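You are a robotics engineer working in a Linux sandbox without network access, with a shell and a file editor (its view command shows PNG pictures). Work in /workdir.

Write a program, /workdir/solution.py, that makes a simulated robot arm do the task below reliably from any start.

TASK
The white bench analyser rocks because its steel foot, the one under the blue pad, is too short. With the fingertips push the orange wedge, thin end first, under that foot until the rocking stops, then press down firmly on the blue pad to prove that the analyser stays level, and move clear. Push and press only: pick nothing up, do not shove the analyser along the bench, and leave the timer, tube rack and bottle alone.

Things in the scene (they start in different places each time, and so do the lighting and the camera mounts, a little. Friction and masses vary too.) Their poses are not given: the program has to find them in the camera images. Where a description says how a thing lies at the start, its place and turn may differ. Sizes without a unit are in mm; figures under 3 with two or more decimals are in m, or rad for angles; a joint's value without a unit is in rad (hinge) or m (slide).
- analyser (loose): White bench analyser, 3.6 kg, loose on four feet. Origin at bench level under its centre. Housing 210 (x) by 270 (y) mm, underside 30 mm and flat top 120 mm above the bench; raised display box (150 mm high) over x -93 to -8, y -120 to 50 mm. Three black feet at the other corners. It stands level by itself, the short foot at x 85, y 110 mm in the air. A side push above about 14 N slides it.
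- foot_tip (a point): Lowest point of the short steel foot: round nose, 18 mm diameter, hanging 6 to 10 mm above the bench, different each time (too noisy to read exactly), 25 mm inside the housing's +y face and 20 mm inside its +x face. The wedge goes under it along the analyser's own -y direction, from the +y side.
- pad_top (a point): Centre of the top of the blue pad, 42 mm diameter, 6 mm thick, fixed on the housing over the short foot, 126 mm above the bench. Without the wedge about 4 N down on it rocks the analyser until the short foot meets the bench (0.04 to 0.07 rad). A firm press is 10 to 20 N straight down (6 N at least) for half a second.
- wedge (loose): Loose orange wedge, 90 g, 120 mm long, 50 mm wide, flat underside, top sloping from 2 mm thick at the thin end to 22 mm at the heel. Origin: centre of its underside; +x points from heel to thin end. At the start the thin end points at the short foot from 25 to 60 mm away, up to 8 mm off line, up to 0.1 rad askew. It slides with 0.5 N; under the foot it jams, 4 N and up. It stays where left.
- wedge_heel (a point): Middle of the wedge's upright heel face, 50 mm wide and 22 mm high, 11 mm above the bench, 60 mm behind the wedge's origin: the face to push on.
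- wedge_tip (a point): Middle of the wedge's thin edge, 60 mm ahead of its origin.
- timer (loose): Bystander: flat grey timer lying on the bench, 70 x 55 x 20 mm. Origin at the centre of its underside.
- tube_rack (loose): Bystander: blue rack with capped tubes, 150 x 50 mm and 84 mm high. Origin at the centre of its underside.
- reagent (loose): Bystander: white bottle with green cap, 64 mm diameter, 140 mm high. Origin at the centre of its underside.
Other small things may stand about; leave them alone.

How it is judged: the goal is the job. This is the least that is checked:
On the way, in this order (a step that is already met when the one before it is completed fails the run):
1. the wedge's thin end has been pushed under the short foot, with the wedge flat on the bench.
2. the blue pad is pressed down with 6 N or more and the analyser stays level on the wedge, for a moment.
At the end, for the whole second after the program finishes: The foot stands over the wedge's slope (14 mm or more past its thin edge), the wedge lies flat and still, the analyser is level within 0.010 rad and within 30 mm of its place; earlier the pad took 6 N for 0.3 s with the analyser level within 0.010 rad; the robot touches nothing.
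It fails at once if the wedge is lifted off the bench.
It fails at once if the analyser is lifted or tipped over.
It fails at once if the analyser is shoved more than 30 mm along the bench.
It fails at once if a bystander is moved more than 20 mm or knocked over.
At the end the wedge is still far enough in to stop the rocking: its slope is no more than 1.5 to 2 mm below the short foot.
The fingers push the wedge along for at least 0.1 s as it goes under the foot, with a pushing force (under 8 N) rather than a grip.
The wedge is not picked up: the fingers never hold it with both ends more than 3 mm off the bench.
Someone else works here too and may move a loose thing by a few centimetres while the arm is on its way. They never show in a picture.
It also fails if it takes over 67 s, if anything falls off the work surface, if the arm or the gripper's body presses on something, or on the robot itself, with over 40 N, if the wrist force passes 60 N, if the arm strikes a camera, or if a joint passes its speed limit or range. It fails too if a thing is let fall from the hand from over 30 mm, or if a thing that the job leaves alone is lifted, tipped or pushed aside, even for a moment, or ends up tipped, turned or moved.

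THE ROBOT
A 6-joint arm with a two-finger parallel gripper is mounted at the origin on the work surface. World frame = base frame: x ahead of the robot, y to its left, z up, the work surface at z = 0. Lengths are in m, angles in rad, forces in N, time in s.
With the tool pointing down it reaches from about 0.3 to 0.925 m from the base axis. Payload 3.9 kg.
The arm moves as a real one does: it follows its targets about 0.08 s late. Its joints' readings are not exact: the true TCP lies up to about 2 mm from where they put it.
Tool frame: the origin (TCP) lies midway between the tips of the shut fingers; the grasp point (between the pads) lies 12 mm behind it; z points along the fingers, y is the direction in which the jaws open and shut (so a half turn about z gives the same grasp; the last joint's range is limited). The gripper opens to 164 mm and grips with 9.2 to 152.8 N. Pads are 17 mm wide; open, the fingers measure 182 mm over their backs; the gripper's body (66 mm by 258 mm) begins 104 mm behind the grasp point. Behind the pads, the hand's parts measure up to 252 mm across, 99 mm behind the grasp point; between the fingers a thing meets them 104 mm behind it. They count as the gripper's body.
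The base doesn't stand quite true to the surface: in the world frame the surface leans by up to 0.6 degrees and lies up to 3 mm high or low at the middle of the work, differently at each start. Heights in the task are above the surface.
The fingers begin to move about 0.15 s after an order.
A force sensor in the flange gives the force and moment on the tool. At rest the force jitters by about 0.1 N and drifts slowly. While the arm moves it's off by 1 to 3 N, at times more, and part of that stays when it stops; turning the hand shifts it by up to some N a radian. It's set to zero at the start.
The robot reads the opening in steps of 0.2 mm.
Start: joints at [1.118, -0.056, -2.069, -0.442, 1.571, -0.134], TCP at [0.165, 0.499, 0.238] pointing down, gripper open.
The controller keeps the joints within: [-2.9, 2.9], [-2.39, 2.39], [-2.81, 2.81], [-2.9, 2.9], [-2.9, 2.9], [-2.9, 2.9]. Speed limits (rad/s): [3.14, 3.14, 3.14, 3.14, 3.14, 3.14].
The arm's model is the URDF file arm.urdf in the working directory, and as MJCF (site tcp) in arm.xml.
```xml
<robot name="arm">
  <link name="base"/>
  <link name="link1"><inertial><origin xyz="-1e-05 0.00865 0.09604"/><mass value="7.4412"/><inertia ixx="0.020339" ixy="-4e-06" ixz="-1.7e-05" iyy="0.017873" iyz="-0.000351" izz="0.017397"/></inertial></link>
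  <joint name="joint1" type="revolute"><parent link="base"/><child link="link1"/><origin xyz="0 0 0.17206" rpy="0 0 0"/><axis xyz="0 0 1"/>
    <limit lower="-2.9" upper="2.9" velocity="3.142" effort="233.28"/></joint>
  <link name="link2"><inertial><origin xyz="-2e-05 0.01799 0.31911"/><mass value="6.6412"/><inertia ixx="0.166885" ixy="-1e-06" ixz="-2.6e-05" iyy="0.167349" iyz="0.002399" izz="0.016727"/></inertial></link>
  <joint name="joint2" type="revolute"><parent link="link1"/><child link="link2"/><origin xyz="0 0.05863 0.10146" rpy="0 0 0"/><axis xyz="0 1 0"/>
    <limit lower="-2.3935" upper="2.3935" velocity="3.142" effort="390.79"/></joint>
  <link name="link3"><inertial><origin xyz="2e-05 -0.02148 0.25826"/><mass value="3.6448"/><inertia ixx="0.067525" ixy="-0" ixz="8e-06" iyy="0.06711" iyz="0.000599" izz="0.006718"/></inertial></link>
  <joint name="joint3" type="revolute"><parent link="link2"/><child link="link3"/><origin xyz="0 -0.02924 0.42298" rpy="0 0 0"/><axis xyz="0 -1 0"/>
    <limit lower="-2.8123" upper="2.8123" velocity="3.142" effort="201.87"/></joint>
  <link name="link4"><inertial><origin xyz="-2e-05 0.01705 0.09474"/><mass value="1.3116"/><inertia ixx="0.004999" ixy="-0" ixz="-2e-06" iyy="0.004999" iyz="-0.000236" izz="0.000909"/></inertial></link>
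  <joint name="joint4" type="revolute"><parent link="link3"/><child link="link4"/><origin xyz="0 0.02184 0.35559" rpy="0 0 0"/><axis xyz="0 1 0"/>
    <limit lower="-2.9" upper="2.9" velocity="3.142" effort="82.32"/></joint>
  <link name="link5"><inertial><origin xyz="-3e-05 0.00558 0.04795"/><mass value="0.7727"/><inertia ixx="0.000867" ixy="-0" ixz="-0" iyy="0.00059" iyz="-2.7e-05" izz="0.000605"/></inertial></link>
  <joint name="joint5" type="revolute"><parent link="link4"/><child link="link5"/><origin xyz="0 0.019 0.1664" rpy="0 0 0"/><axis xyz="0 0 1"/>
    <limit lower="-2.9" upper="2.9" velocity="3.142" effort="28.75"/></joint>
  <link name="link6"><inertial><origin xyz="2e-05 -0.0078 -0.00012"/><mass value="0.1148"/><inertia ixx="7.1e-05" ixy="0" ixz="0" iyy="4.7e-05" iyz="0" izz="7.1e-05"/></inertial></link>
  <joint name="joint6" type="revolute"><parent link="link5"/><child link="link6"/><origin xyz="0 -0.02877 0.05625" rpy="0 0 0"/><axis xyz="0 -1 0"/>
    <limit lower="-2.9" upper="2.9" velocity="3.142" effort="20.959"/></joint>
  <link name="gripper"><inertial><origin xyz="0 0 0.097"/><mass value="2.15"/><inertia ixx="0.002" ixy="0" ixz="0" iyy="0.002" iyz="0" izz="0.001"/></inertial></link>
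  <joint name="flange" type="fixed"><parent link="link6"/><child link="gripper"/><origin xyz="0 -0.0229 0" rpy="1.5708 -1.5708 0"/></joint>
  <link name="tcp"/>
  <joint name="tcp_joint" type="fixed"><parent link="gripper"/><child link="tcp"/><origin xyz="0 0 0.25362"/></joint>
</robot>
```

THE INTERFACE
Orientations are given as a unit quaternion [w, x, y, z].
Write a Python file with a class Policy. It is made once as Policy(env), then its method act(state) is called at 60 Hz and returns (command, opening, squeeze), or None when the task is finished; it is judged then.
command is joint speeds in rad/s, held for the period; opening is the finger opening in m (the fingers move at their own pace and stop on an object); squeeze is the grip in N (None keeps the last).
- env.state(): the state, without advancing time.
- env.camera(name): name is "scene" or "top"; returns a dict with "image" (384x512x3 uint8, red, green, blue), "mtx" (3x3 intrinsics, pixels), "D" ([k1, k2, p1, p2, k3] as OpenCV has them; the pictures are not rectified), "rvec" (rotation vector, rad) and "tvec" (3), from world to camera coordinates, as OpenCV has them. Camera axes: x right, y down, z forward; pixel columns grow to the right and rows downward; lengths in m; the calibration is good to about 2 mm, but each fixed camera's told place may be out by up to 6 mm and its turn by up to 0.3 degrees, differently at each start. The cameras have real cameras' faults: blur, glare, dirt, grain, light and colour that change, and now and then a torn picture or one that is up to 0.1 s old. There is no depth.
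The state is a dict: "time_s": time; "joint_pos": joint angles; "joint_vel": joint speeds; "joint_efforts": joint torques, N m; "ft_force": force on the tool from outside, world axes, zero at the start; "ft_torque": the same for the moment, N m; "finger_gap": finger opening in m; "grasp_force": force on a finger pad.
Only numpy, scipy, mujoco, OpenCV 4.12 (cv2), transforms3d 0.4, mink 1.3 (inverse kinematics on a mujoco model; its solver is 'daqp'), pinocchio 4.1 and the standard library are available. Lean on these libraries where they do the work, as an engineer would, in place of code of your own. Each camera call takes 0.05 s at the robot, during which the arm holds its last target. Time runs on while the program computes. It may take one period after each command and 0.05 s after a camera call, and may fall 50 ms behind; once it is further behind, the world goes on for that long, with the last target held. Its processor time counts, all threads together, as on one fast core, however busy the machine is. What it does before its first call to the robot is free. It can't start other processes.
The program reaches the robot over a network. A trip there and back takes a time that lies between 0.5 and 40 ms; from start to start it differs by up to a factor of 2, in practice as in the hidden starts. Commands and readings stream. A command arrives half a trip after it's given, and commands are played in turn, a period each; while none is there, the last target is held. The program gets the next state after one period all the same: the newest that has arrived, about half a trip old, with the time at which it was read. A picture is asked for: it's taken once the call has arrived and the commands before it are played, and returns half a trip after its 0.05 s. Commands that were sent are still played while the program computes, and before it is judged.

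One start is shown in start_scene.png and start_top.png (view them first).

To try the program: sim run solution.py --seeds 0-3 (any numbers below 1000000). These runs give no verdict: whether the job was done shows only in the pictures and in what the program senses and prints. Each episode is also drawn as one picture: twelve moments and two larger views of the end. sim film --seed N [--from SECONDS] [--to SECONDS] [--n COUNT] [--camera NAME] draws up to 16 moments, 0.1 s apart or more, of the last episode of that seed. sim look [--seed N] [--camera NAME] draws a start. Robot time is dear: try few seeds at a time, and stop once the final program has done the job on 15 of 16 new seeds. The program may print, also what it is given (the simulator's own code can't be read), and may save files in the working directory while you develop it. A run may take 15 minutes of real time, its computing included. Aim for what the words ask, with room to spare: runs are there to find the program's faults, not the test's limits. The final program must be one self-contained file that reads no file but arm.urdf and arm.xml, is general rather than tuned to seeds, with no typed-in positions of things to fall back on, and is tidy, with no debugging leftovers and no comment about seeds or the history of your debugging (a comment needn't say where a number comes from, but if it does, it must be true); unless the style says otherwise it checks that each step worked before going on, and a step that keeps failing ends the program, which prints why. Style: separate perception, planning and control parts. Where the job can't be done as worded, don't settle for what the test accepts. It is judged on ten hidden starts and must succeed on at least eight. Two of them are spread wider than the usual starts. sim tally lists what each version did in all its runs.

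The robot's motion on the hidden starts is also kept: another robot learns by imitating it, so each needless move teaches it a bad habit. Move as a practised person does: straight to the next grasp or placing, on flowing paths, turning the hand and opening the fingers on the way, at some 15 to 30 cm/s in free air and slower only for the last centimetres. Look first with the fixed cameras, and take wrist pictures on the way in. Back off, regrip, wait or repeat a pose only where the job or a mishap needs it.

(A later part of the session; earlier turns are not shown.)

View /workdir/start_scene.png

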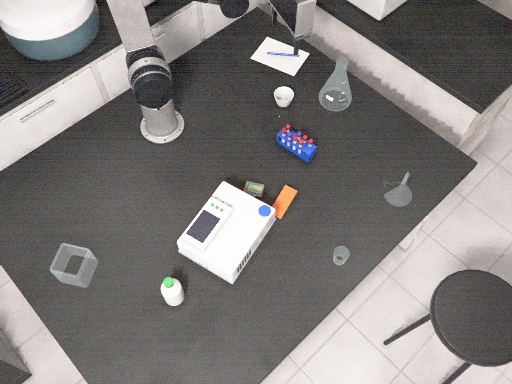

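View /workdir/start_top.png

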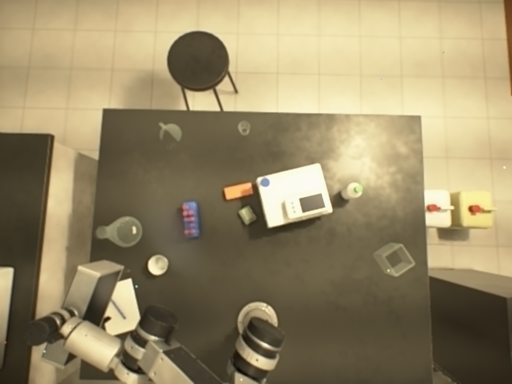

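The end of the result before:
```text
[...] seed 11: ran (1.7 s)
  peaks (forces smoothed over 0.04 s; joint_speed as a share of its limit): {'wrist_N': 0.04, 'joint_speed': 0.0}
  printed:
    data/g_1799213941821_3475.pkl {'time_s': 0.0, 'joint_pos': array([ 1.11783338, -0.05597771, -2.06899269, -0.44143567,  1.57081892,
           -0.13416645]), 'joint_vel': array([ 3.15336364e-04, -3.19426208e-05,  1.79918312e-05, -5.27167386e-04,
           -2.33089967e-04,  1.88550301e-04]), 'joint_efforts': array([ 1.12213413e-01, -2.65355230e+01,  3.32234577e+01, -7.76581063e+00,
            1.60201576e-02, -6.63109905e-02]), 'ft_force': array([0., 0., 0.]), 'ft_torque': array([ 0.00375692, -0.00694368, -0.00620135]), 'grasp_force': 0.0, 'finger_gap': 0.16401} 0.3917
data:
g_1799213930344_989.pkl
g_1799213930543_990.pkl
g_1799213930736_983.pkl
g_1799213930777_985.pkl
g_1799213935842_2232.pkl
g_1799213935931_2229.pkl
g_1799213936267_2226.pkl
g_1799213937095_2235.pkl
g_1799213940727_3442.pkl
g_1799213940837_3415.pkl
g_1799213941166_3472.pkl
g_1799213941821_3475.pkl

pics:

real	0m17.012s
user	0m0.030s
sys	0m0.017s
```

```bash
cd /workdir; i=0; for p in 983 985 989 990 2226 2229 2232 2235 3415 3442 3472 3475; do mv data/g_*_$p.pkl data/s$i.pkl; i=$((i+1)); done; python -c "
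import cv2,pickle,numpy as np
for k,n in enumerate(('scene','top')):
  ims=[pickle.load(open(f'data/s{i}.pkl','rb'))['shots'][k][1]['image'][:,:,::-1] for i in range(12)]
  cv2.imwrite(f'/tmp/{n}.png',np.vstack([np.hstack(ims[r*4:r*4+4]) for r in range(3)]))
  c=pickle.load(open(f'data/s0.pkl','rb'))['shots'][k][1]
  R=cv2.Rodrigues(c['rvec'])[0];print(n,-R.T@c['tvec'],R[2])
"; find /workdir -name '*.png'
```

View /tmp/scene.png

View /tmp/top.png

```text
scene [ 1.12272719 -0.58074057  1.55673148] [-0.35941232  0.3571998  -0.86210851]
top [0.41157563 0.00325065 1.23615225] [ 0.10356187  0.00275325 -0.9946192 ]
/workdir/start_scene.png
/workdir/start_top.png
```

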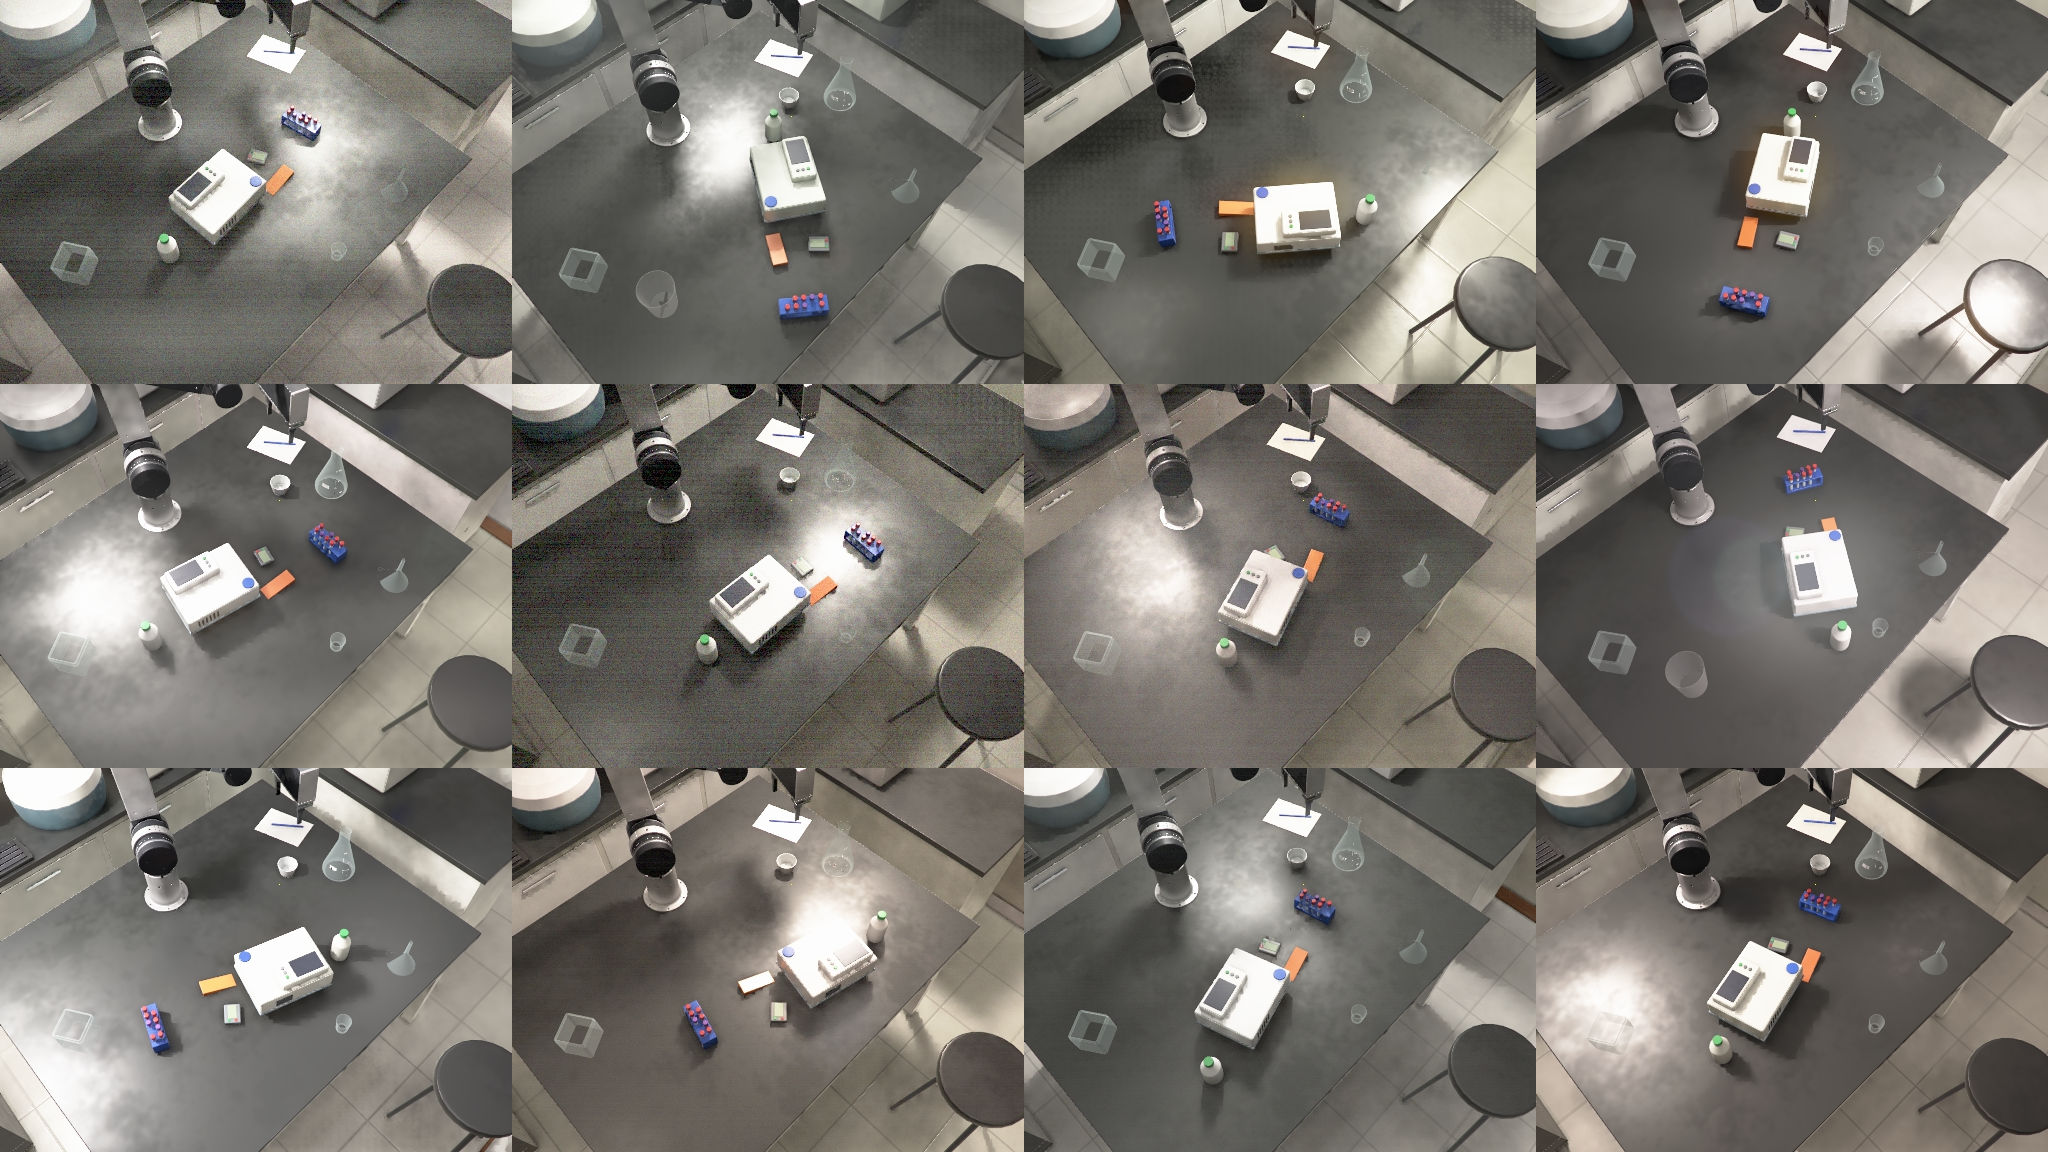

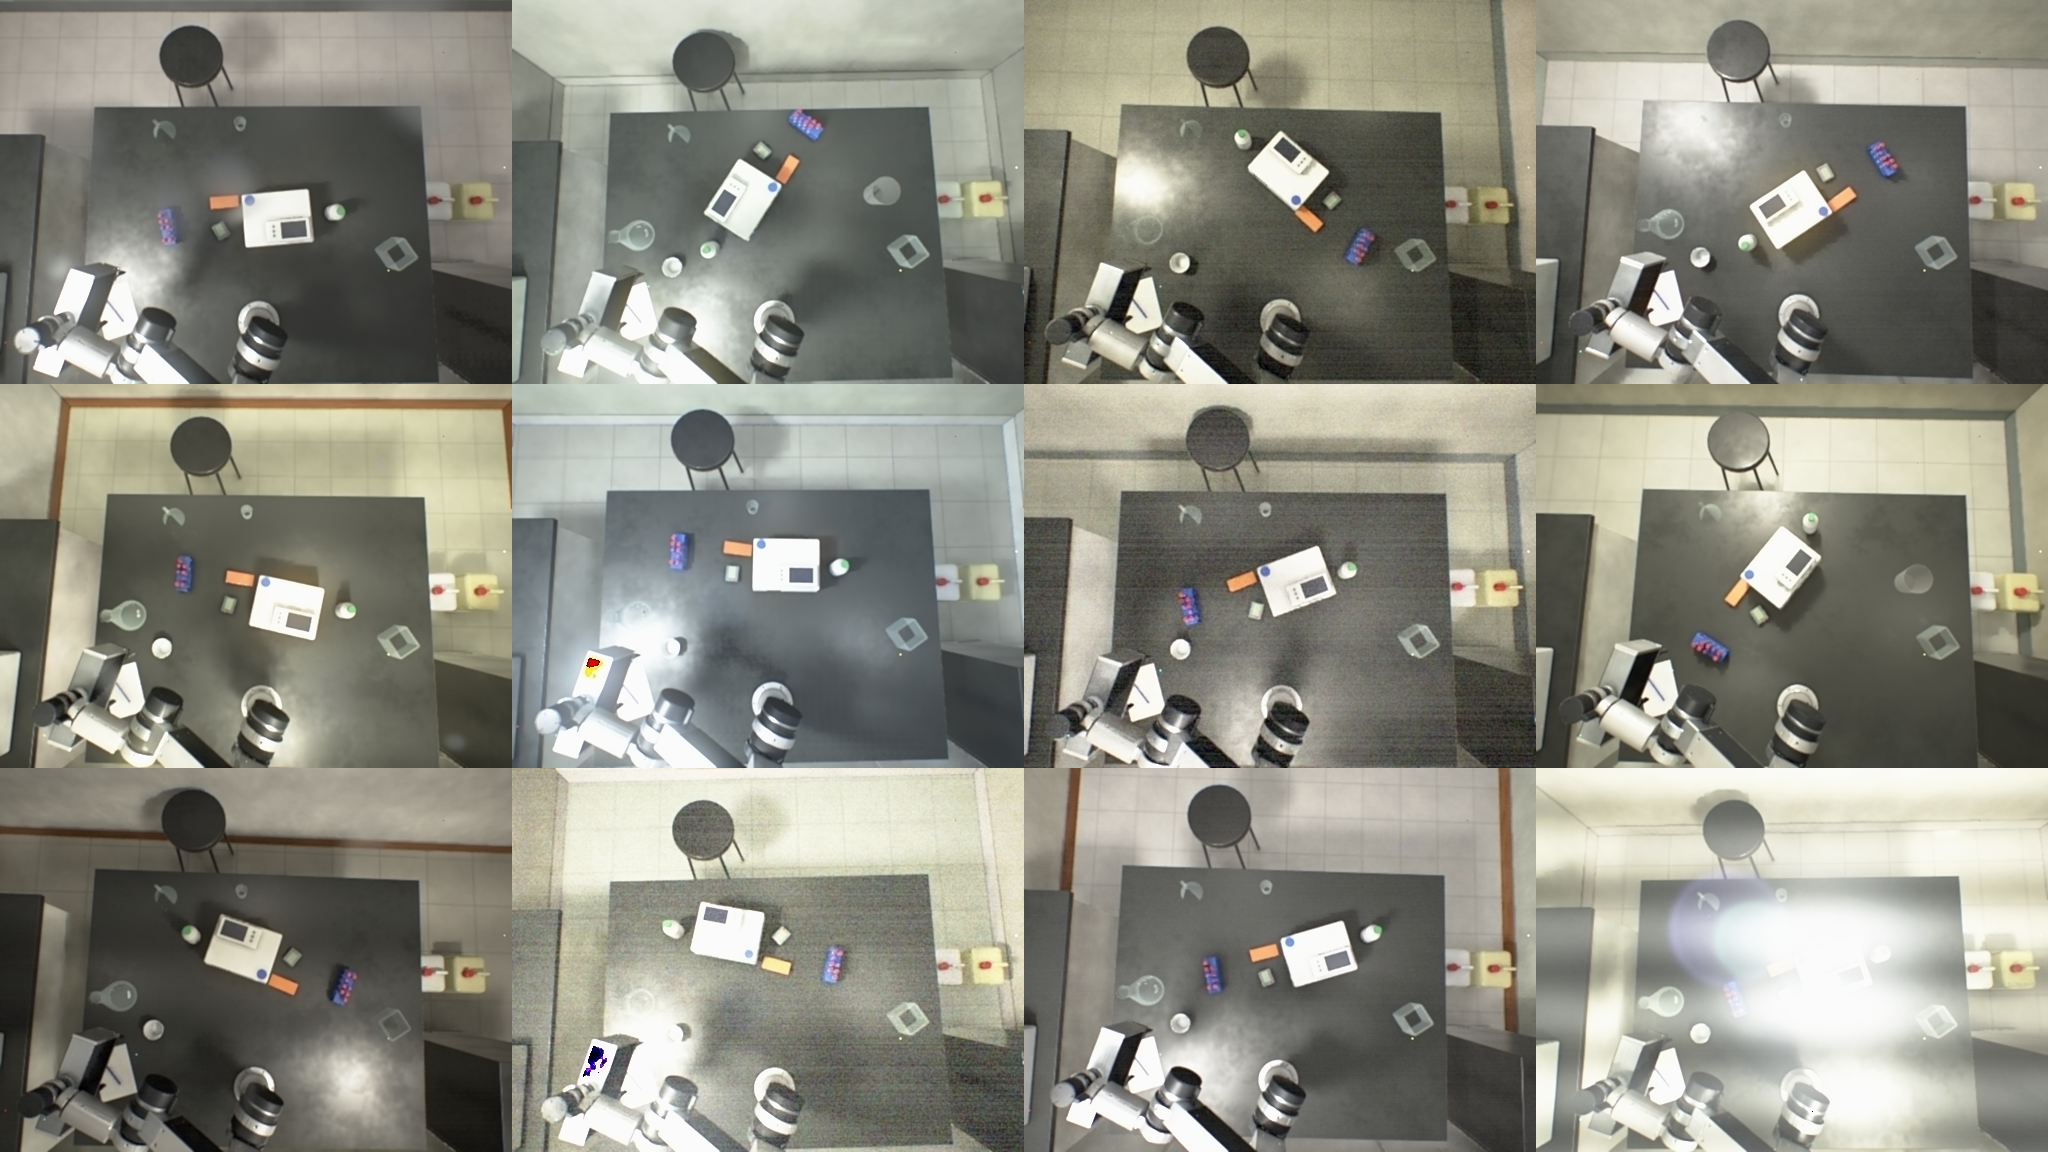

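```bash
cd /workdir; cat > dev/zoom.py <<'E'
import cv2,pickle,numpy as np
C={'scene':[(265,183),(262,232),(232,205),(215,215),(265,198),(300,207),(283,190),(295,150),(230,205),(257,203),(265,203),(265,200)],
'top':[(235,200),(268,178),(278,210),(295,205),(250,195),(237,163),(228,192),(207,202),(272,212),(250,193),(252,180),(252,200)]}
for k,n in enumerate(('scene','top')):
  ims=[]
  for i in range(12):
    im=pickle.load(open(f'data/s{i}.pkl','rb'))['shots'][k][1]['image'][:,:,::-1]
    x,y=C[n][i]; ims.append(cv2.resize(im[y-35:y+35,x-35:x+35],None,fx=7,fy=7,interpolation=cv2.INTER_CUBIC))
  cv2.imwrite(f'/tmp/{n}.png',np.vstack([np.hstack(ims[r*4:r*4+4]) for r in range(3)]))
r=[]
for i,k in((11,1),(9,0)):
  r.append(np.hstack([pickle.load(open(f'data/s{i}.pkl','rb'))['shots'][k+2*j][1]['image'][:,:,::-1] for j in range(3)]))
cv2.imwrite('/tmp/z.png',np.vstack(r))
E
python dev/zoom.py
```

View /tmp/scene.png

View /tmp/top.png

View /tmp/z.png

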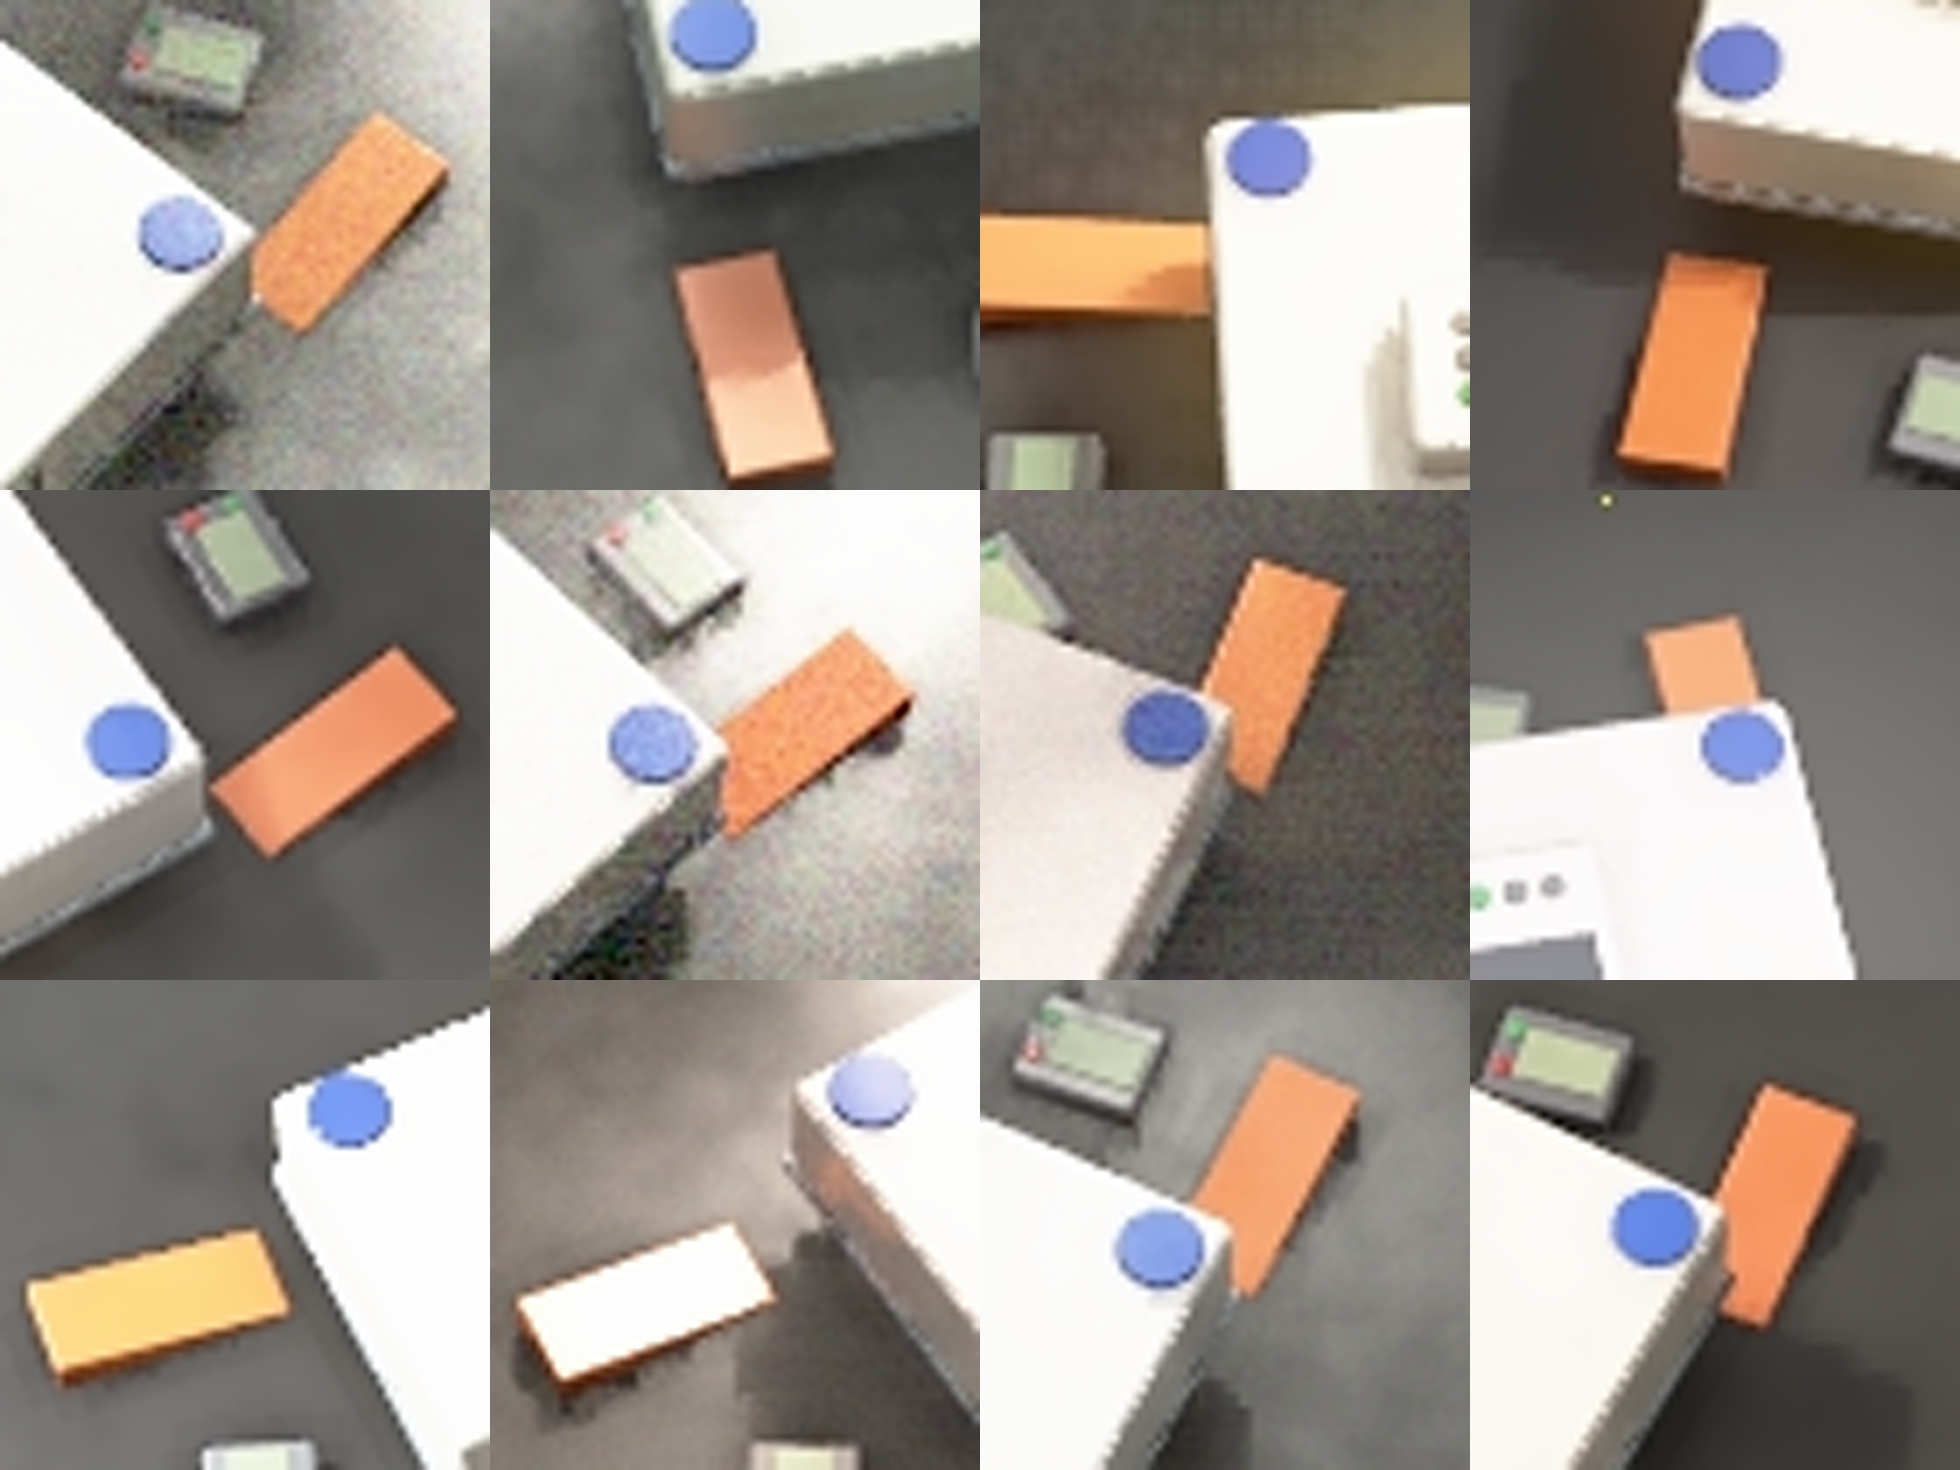

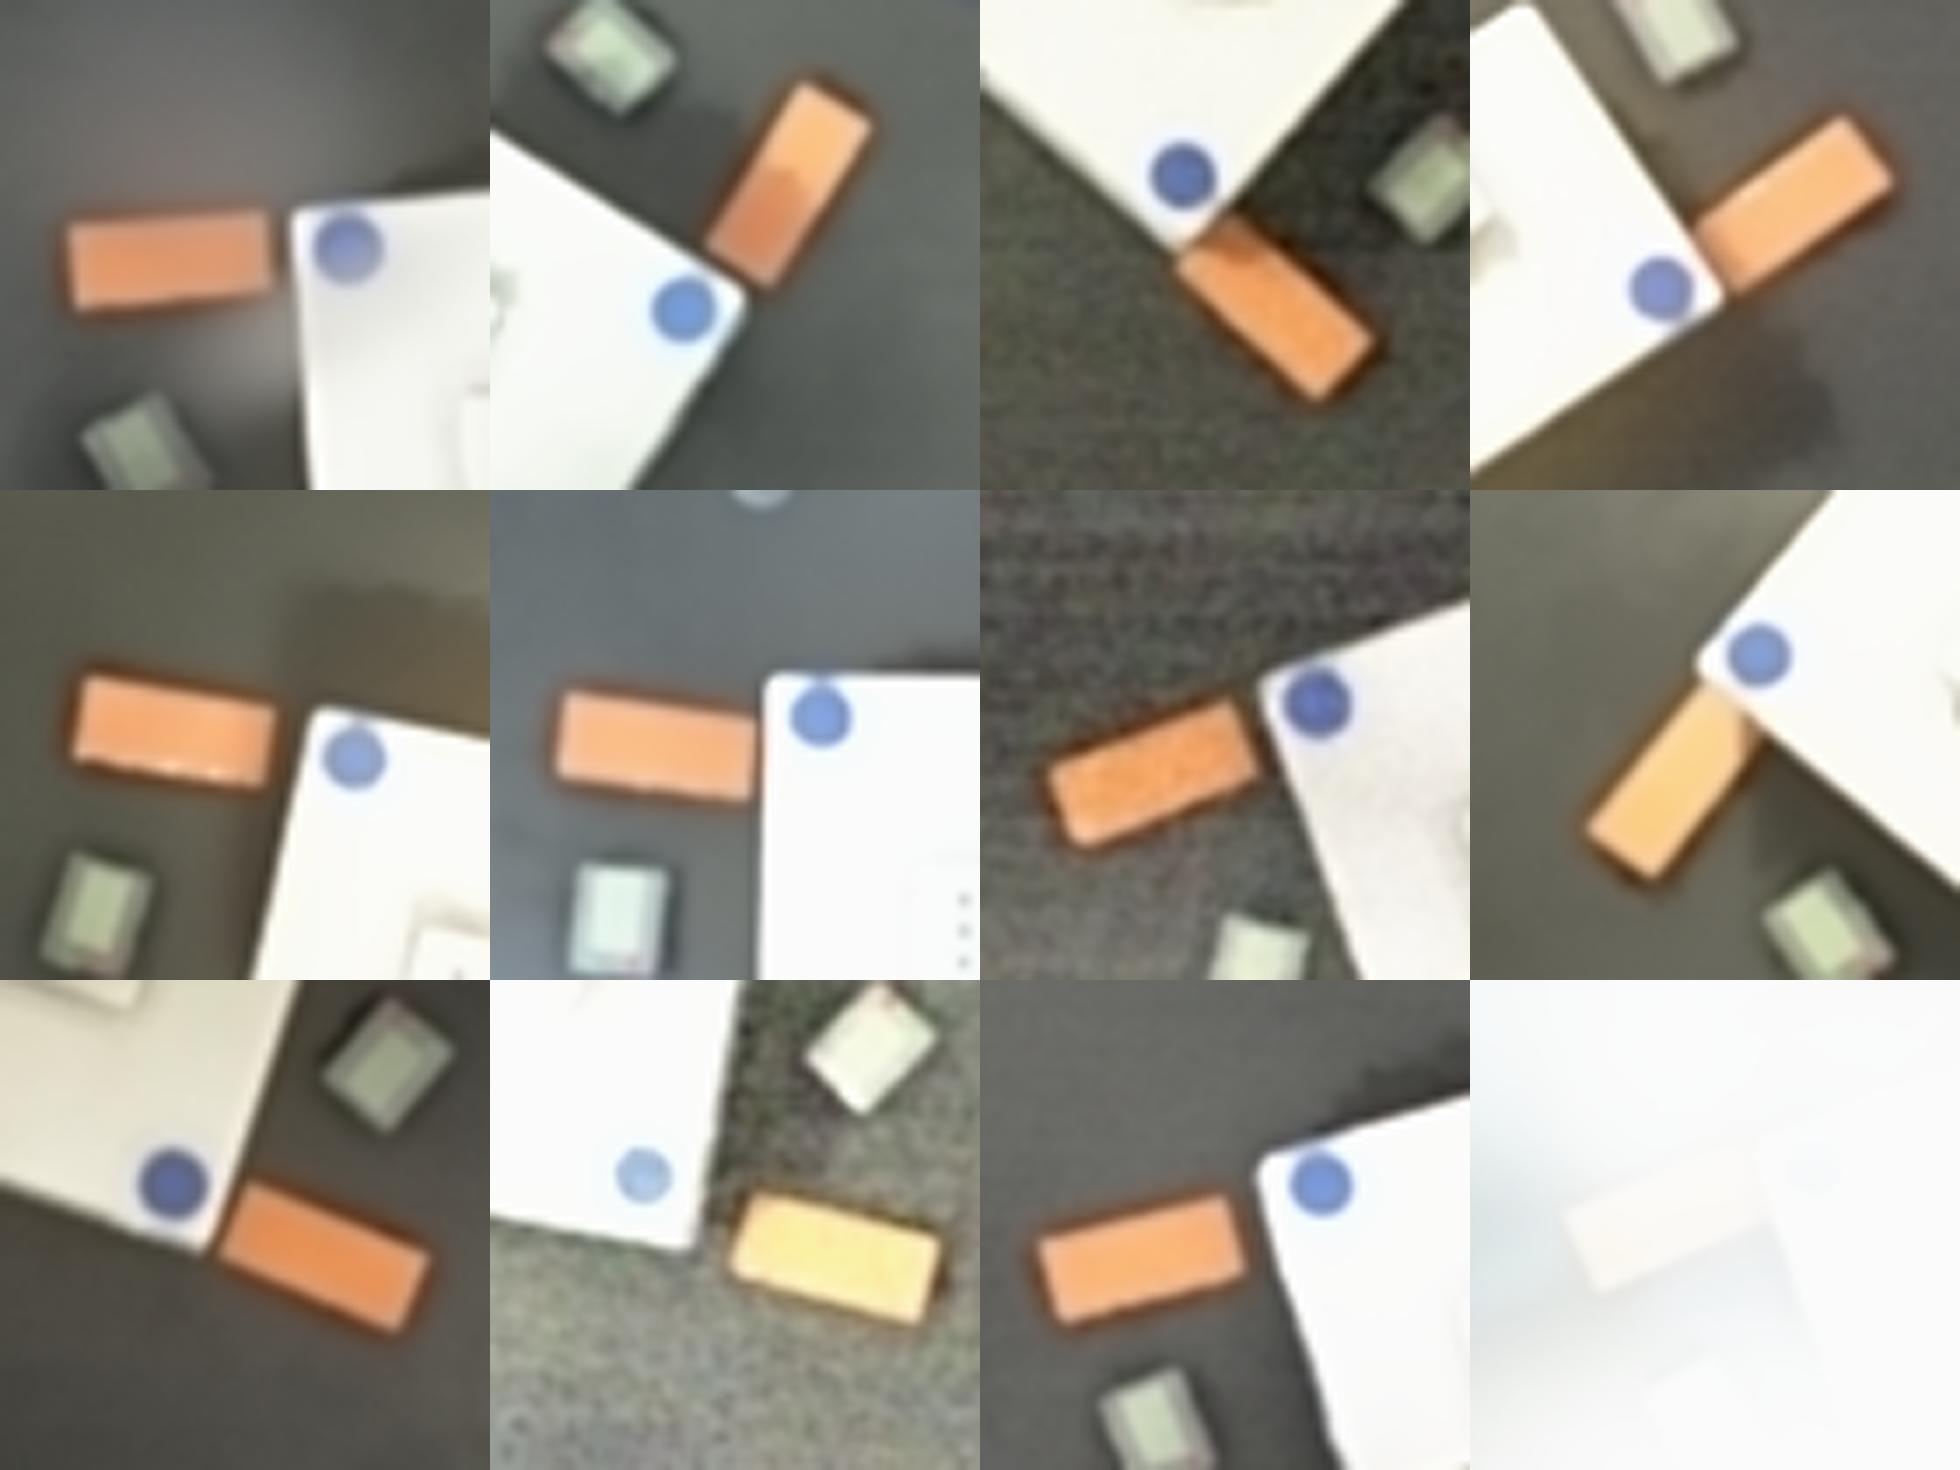

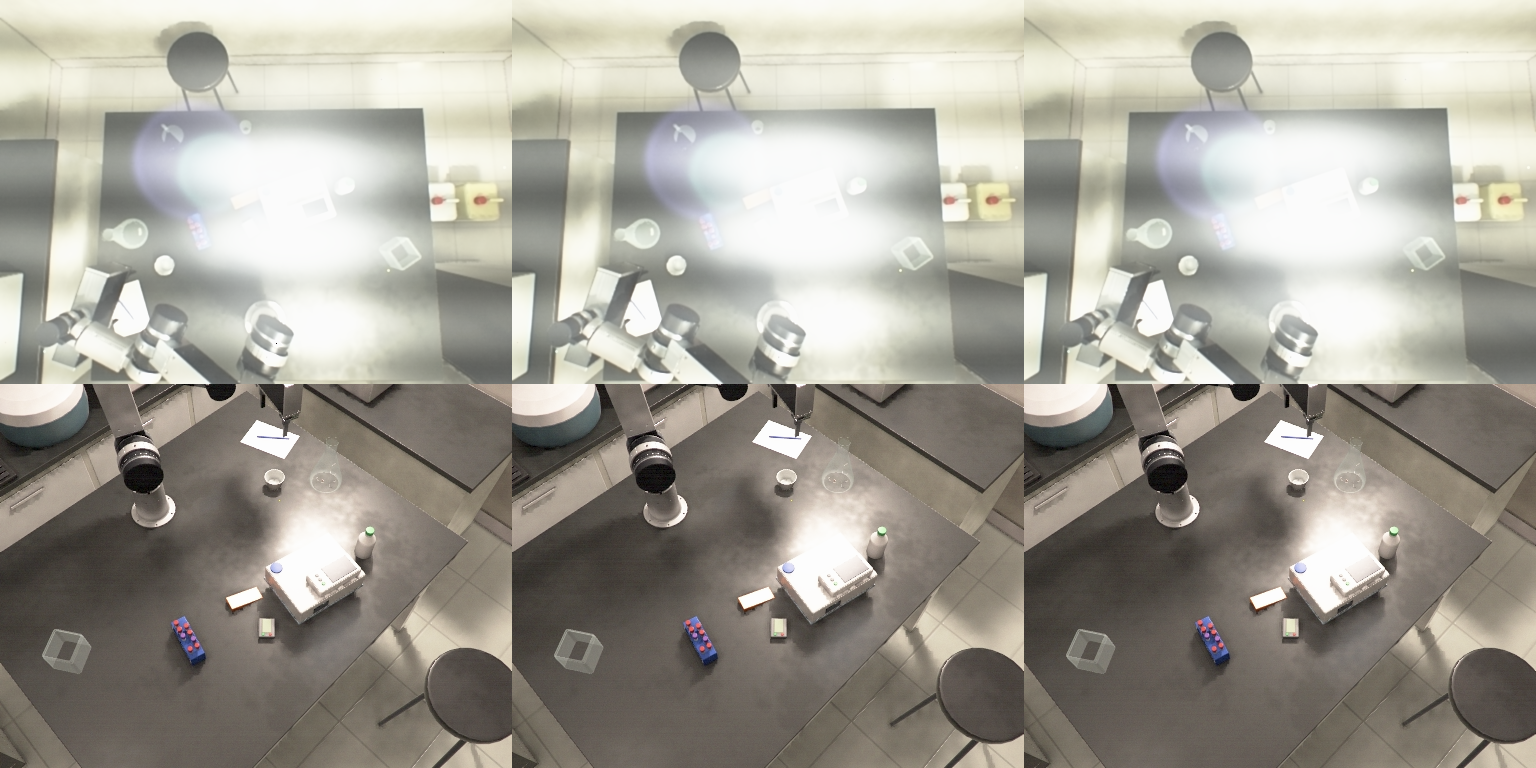

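```bash
cd /workdir; cat > dev/meas.py <<'E'
import cv2,pickle,numpy as np
from scipy.optimize import minimize
# rough fit on pad + top outline, then average rectified views to measure the display
acc={0:[],1:[]}
for i in range(11):
  d=pickle.load(open(f'data/s{i}.pkl','rb')); res=[]
  for k in (0,1):
    c=d['shots'][k][1]; R=cv2.Rodrigues(c['rvec'])[0]; im=c['image'].astype('f4')
    def S(P,im=im):
        u=(P@R.T+c['tvec'])@c['mtx'].T; u=(u[...,:2]/u[...,2:]).astype('f4')
        return cv2.remap(im,u,None,cv2.INTER_LINEAR)
    X,Y=np.meshgrid(np.arange(.2,1,.002),np.arange(-.5,.5,.002))
    o=S(np.dstack([X,Y,X*0+.125])); b=o[...,2]-o[...,0]
    w=o.min(2); s=cv2.GaussianBlur(b,(0,0),5)-cv2.GaussianBlur(b,(0,0),12); s*=cv2.GaussianBlur(w,(0,0),15)>110
    j=np.unravel_index(s.argmax(),s.shape); pad=np.array([X[j],Y[j]])
    t=np.linspace(-.9,.9,20); P=[];N=[]
    for sx in(-1,1):
        P+=[[sx*.105,.135*a] for a in t];N+=[[sx,0]]*20;P+=[[.105*a,sx*.135] for a in t];N+=[[0,sx]]*20
    P=np.array(P)-[.085,.11];N=np.array(N)
    def W(p,P,z): 
        r=np.array([[np.cos(p[2]),-np.sin(p[2])],[np.sin(p[2]),np.cos(p[2])]]);q=P@r.T+p[:2];return np.concatenate([q,q[...,:1]*0+z],-1)
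    def f(a,r=.004): p=np.r_[pad,a]; return np.tanh((S(W(p,(P-N*r)[None],.12))-S(W(p,(P+N*r)[None],.12))).mean(-1)/100).mean()
    A=np.arange(-3.14,3.14,.005); a=A[np.argmax([f(a) for a in A])]; res.append(np.r_[pad,a])
    U,V=np.meshgrid(np.arange(-.15,.15,.0005),np.arange(-.175,.175,.0005))
    acc[k].append([S(W(res[-1],np.dstack([U-.085,V-.11]),z)) for z in (.12,.151)])
  print(i,res[0].round(3),(res[1]-res[0]).round(3))
o=np.hstack([np.median([a[j] for a in acc[k]],0) for j in(0,1) for k in(0,1)])
cv2.imwrite('/tmp/z.png',o[:,:,::-1])
for k in (0,1):
  m=np.median([a[1] for a in acc[k]],0).mean(-1)[80:400,100:300]; h=(m.min()+250)/2; yy,xx=np.nonzero(m<h)
  n,l,st,_=cv2.connectedComponentsWithStats((m<h).astype('u1')); s=st[1+st[1:,4].argmax()]
  print((s[0]+100)*.5-150,(s[0]+s[2]+100)*.5-150,(s[1]+80)*.5-175,(s[1]+s[3]+80)*.5-175)
E
python dev/meas.py
```

View /tmp/z.png

```text
0 [0.498 0.042 0.085] [ 0.014 -0.002 -0.005]
1 [ 5.680e-01 -2.000e-03 -2.155e+00] [-0.008  0.006  0.02 ]
2 [ 0.506 -0.046  2.41 ] [ 0.004 -0.008  0.06 ]
3 [ 0.45  -0.092 -2.525] [-0.002 -0.002  0.005]
4 [ 0.514 -0.006 -0.21 ] [ 0.006 -0.002  0.015]
5 [ 0.664  0.036 -0.005] [-0.002  0.004 -0.065]
6 [0.57  0.074 0.38 ] [-0.006 -0.004  0.   ]
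7 [0.534 0.214 0.94 ] [ 0.002 -0.006 -0.025]
8 [ 0.494 -0.022  2.875] [-0.012  0.    -0.01 ]
9 [0.568 0.094 2.955] [-0.096 -0.316 -0.05 ]
10 [ 0.602 -0.022  0.33 ] [-0.006 -0.008  0.005]
-79.5 -15.0 -98.5 0.5
-76.5 -15.5 -96.5 -2.0
[ WARN:0@5.098] global loadsave.cpp:1063 imwrite_ Unsupported depth image for selected encoder is fallbacked to CV_8U.
```

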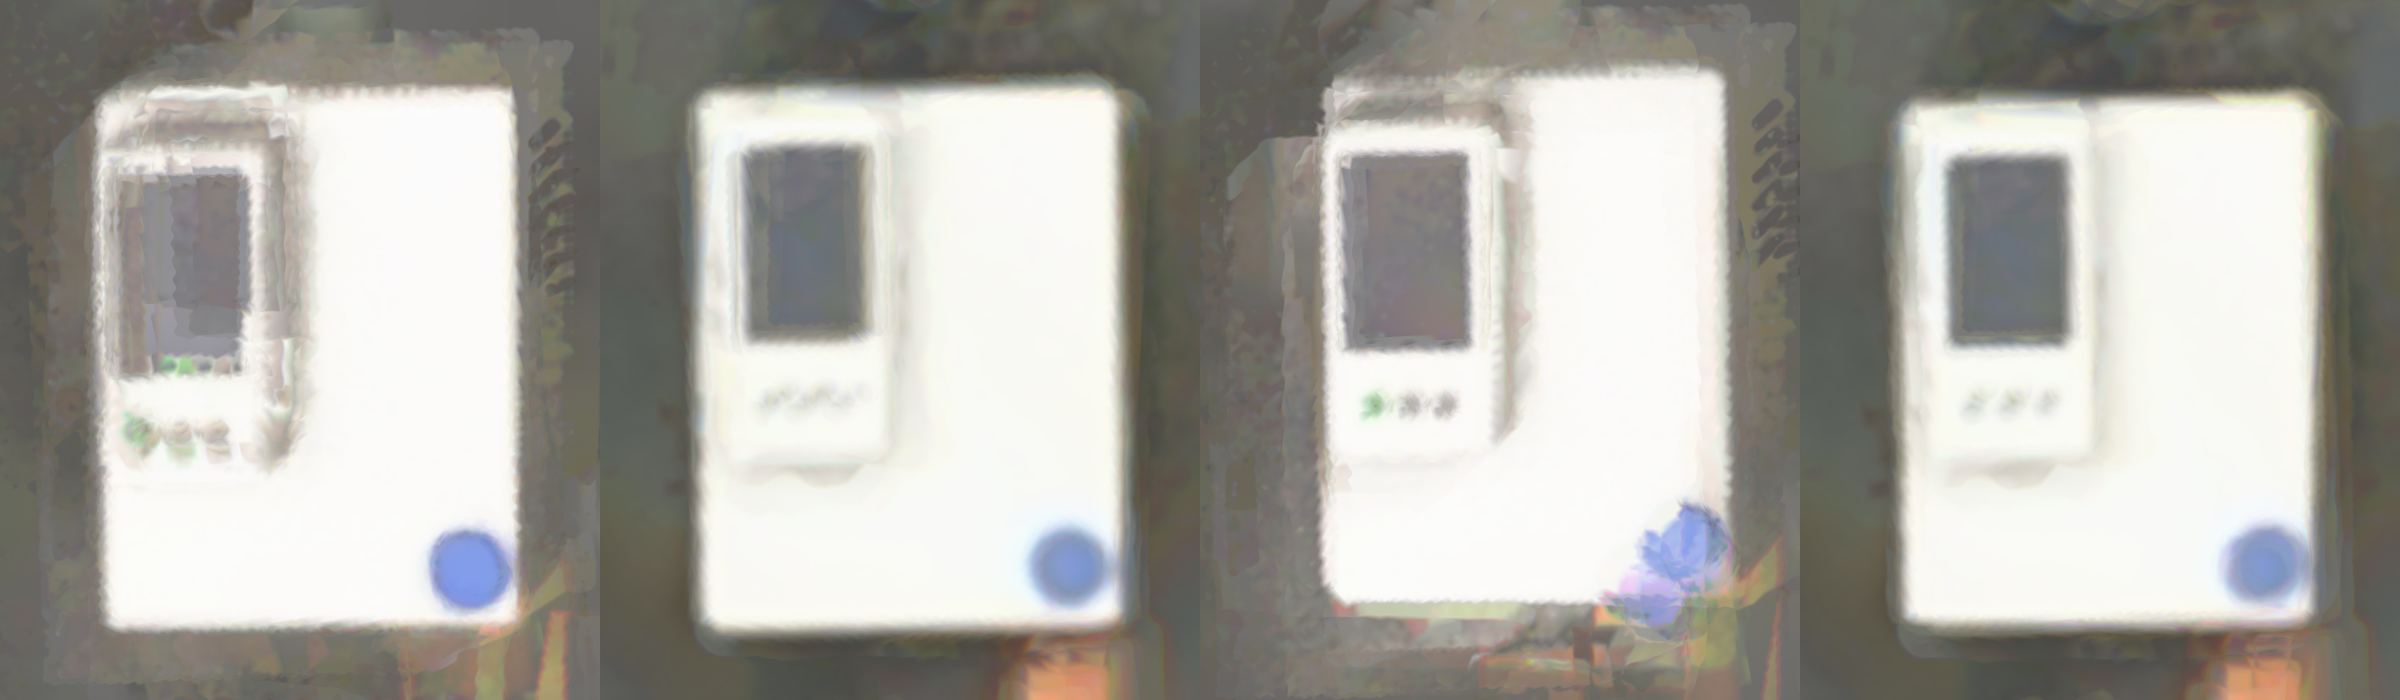

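```bash
cd /workdir; cat > dev/base.py <<'E'
import cv2,pickle,numpy as np
rows=[]
for k in (0,1):
  r=[]
  for i in range(12):
    c=pickle.load(open(f'data/s{i}.pkl','rb'))['shots'][k][1]; R=cv2.Rodrigues(c['rvec'])[0]
    X,Y=np.meshgrid(np.arange(-.15,.15,.001),np.arange(-.15,.15,.001))
    u=(np.dstack([X,Y,X*0+.01])@R.T+c['tvec'])@c['mtx'].T; u=(u[...,:2]/u[...,2:]).astype('f4')
    o=cv2.remap(c['image'],u,None,cv2.INTER_CUBIC)[:,:,::-1].copy(); cv2.circle(o,(150,150),80,(0,0,255),1); r.append(o)
  rows+=[np.hstack(r[:6]),np.hstack(r[6:])]
cv2.imwrite('/tmp/z.png',np.vstack(rows))
E
python dev/base.py
```

View /tmp/z.png

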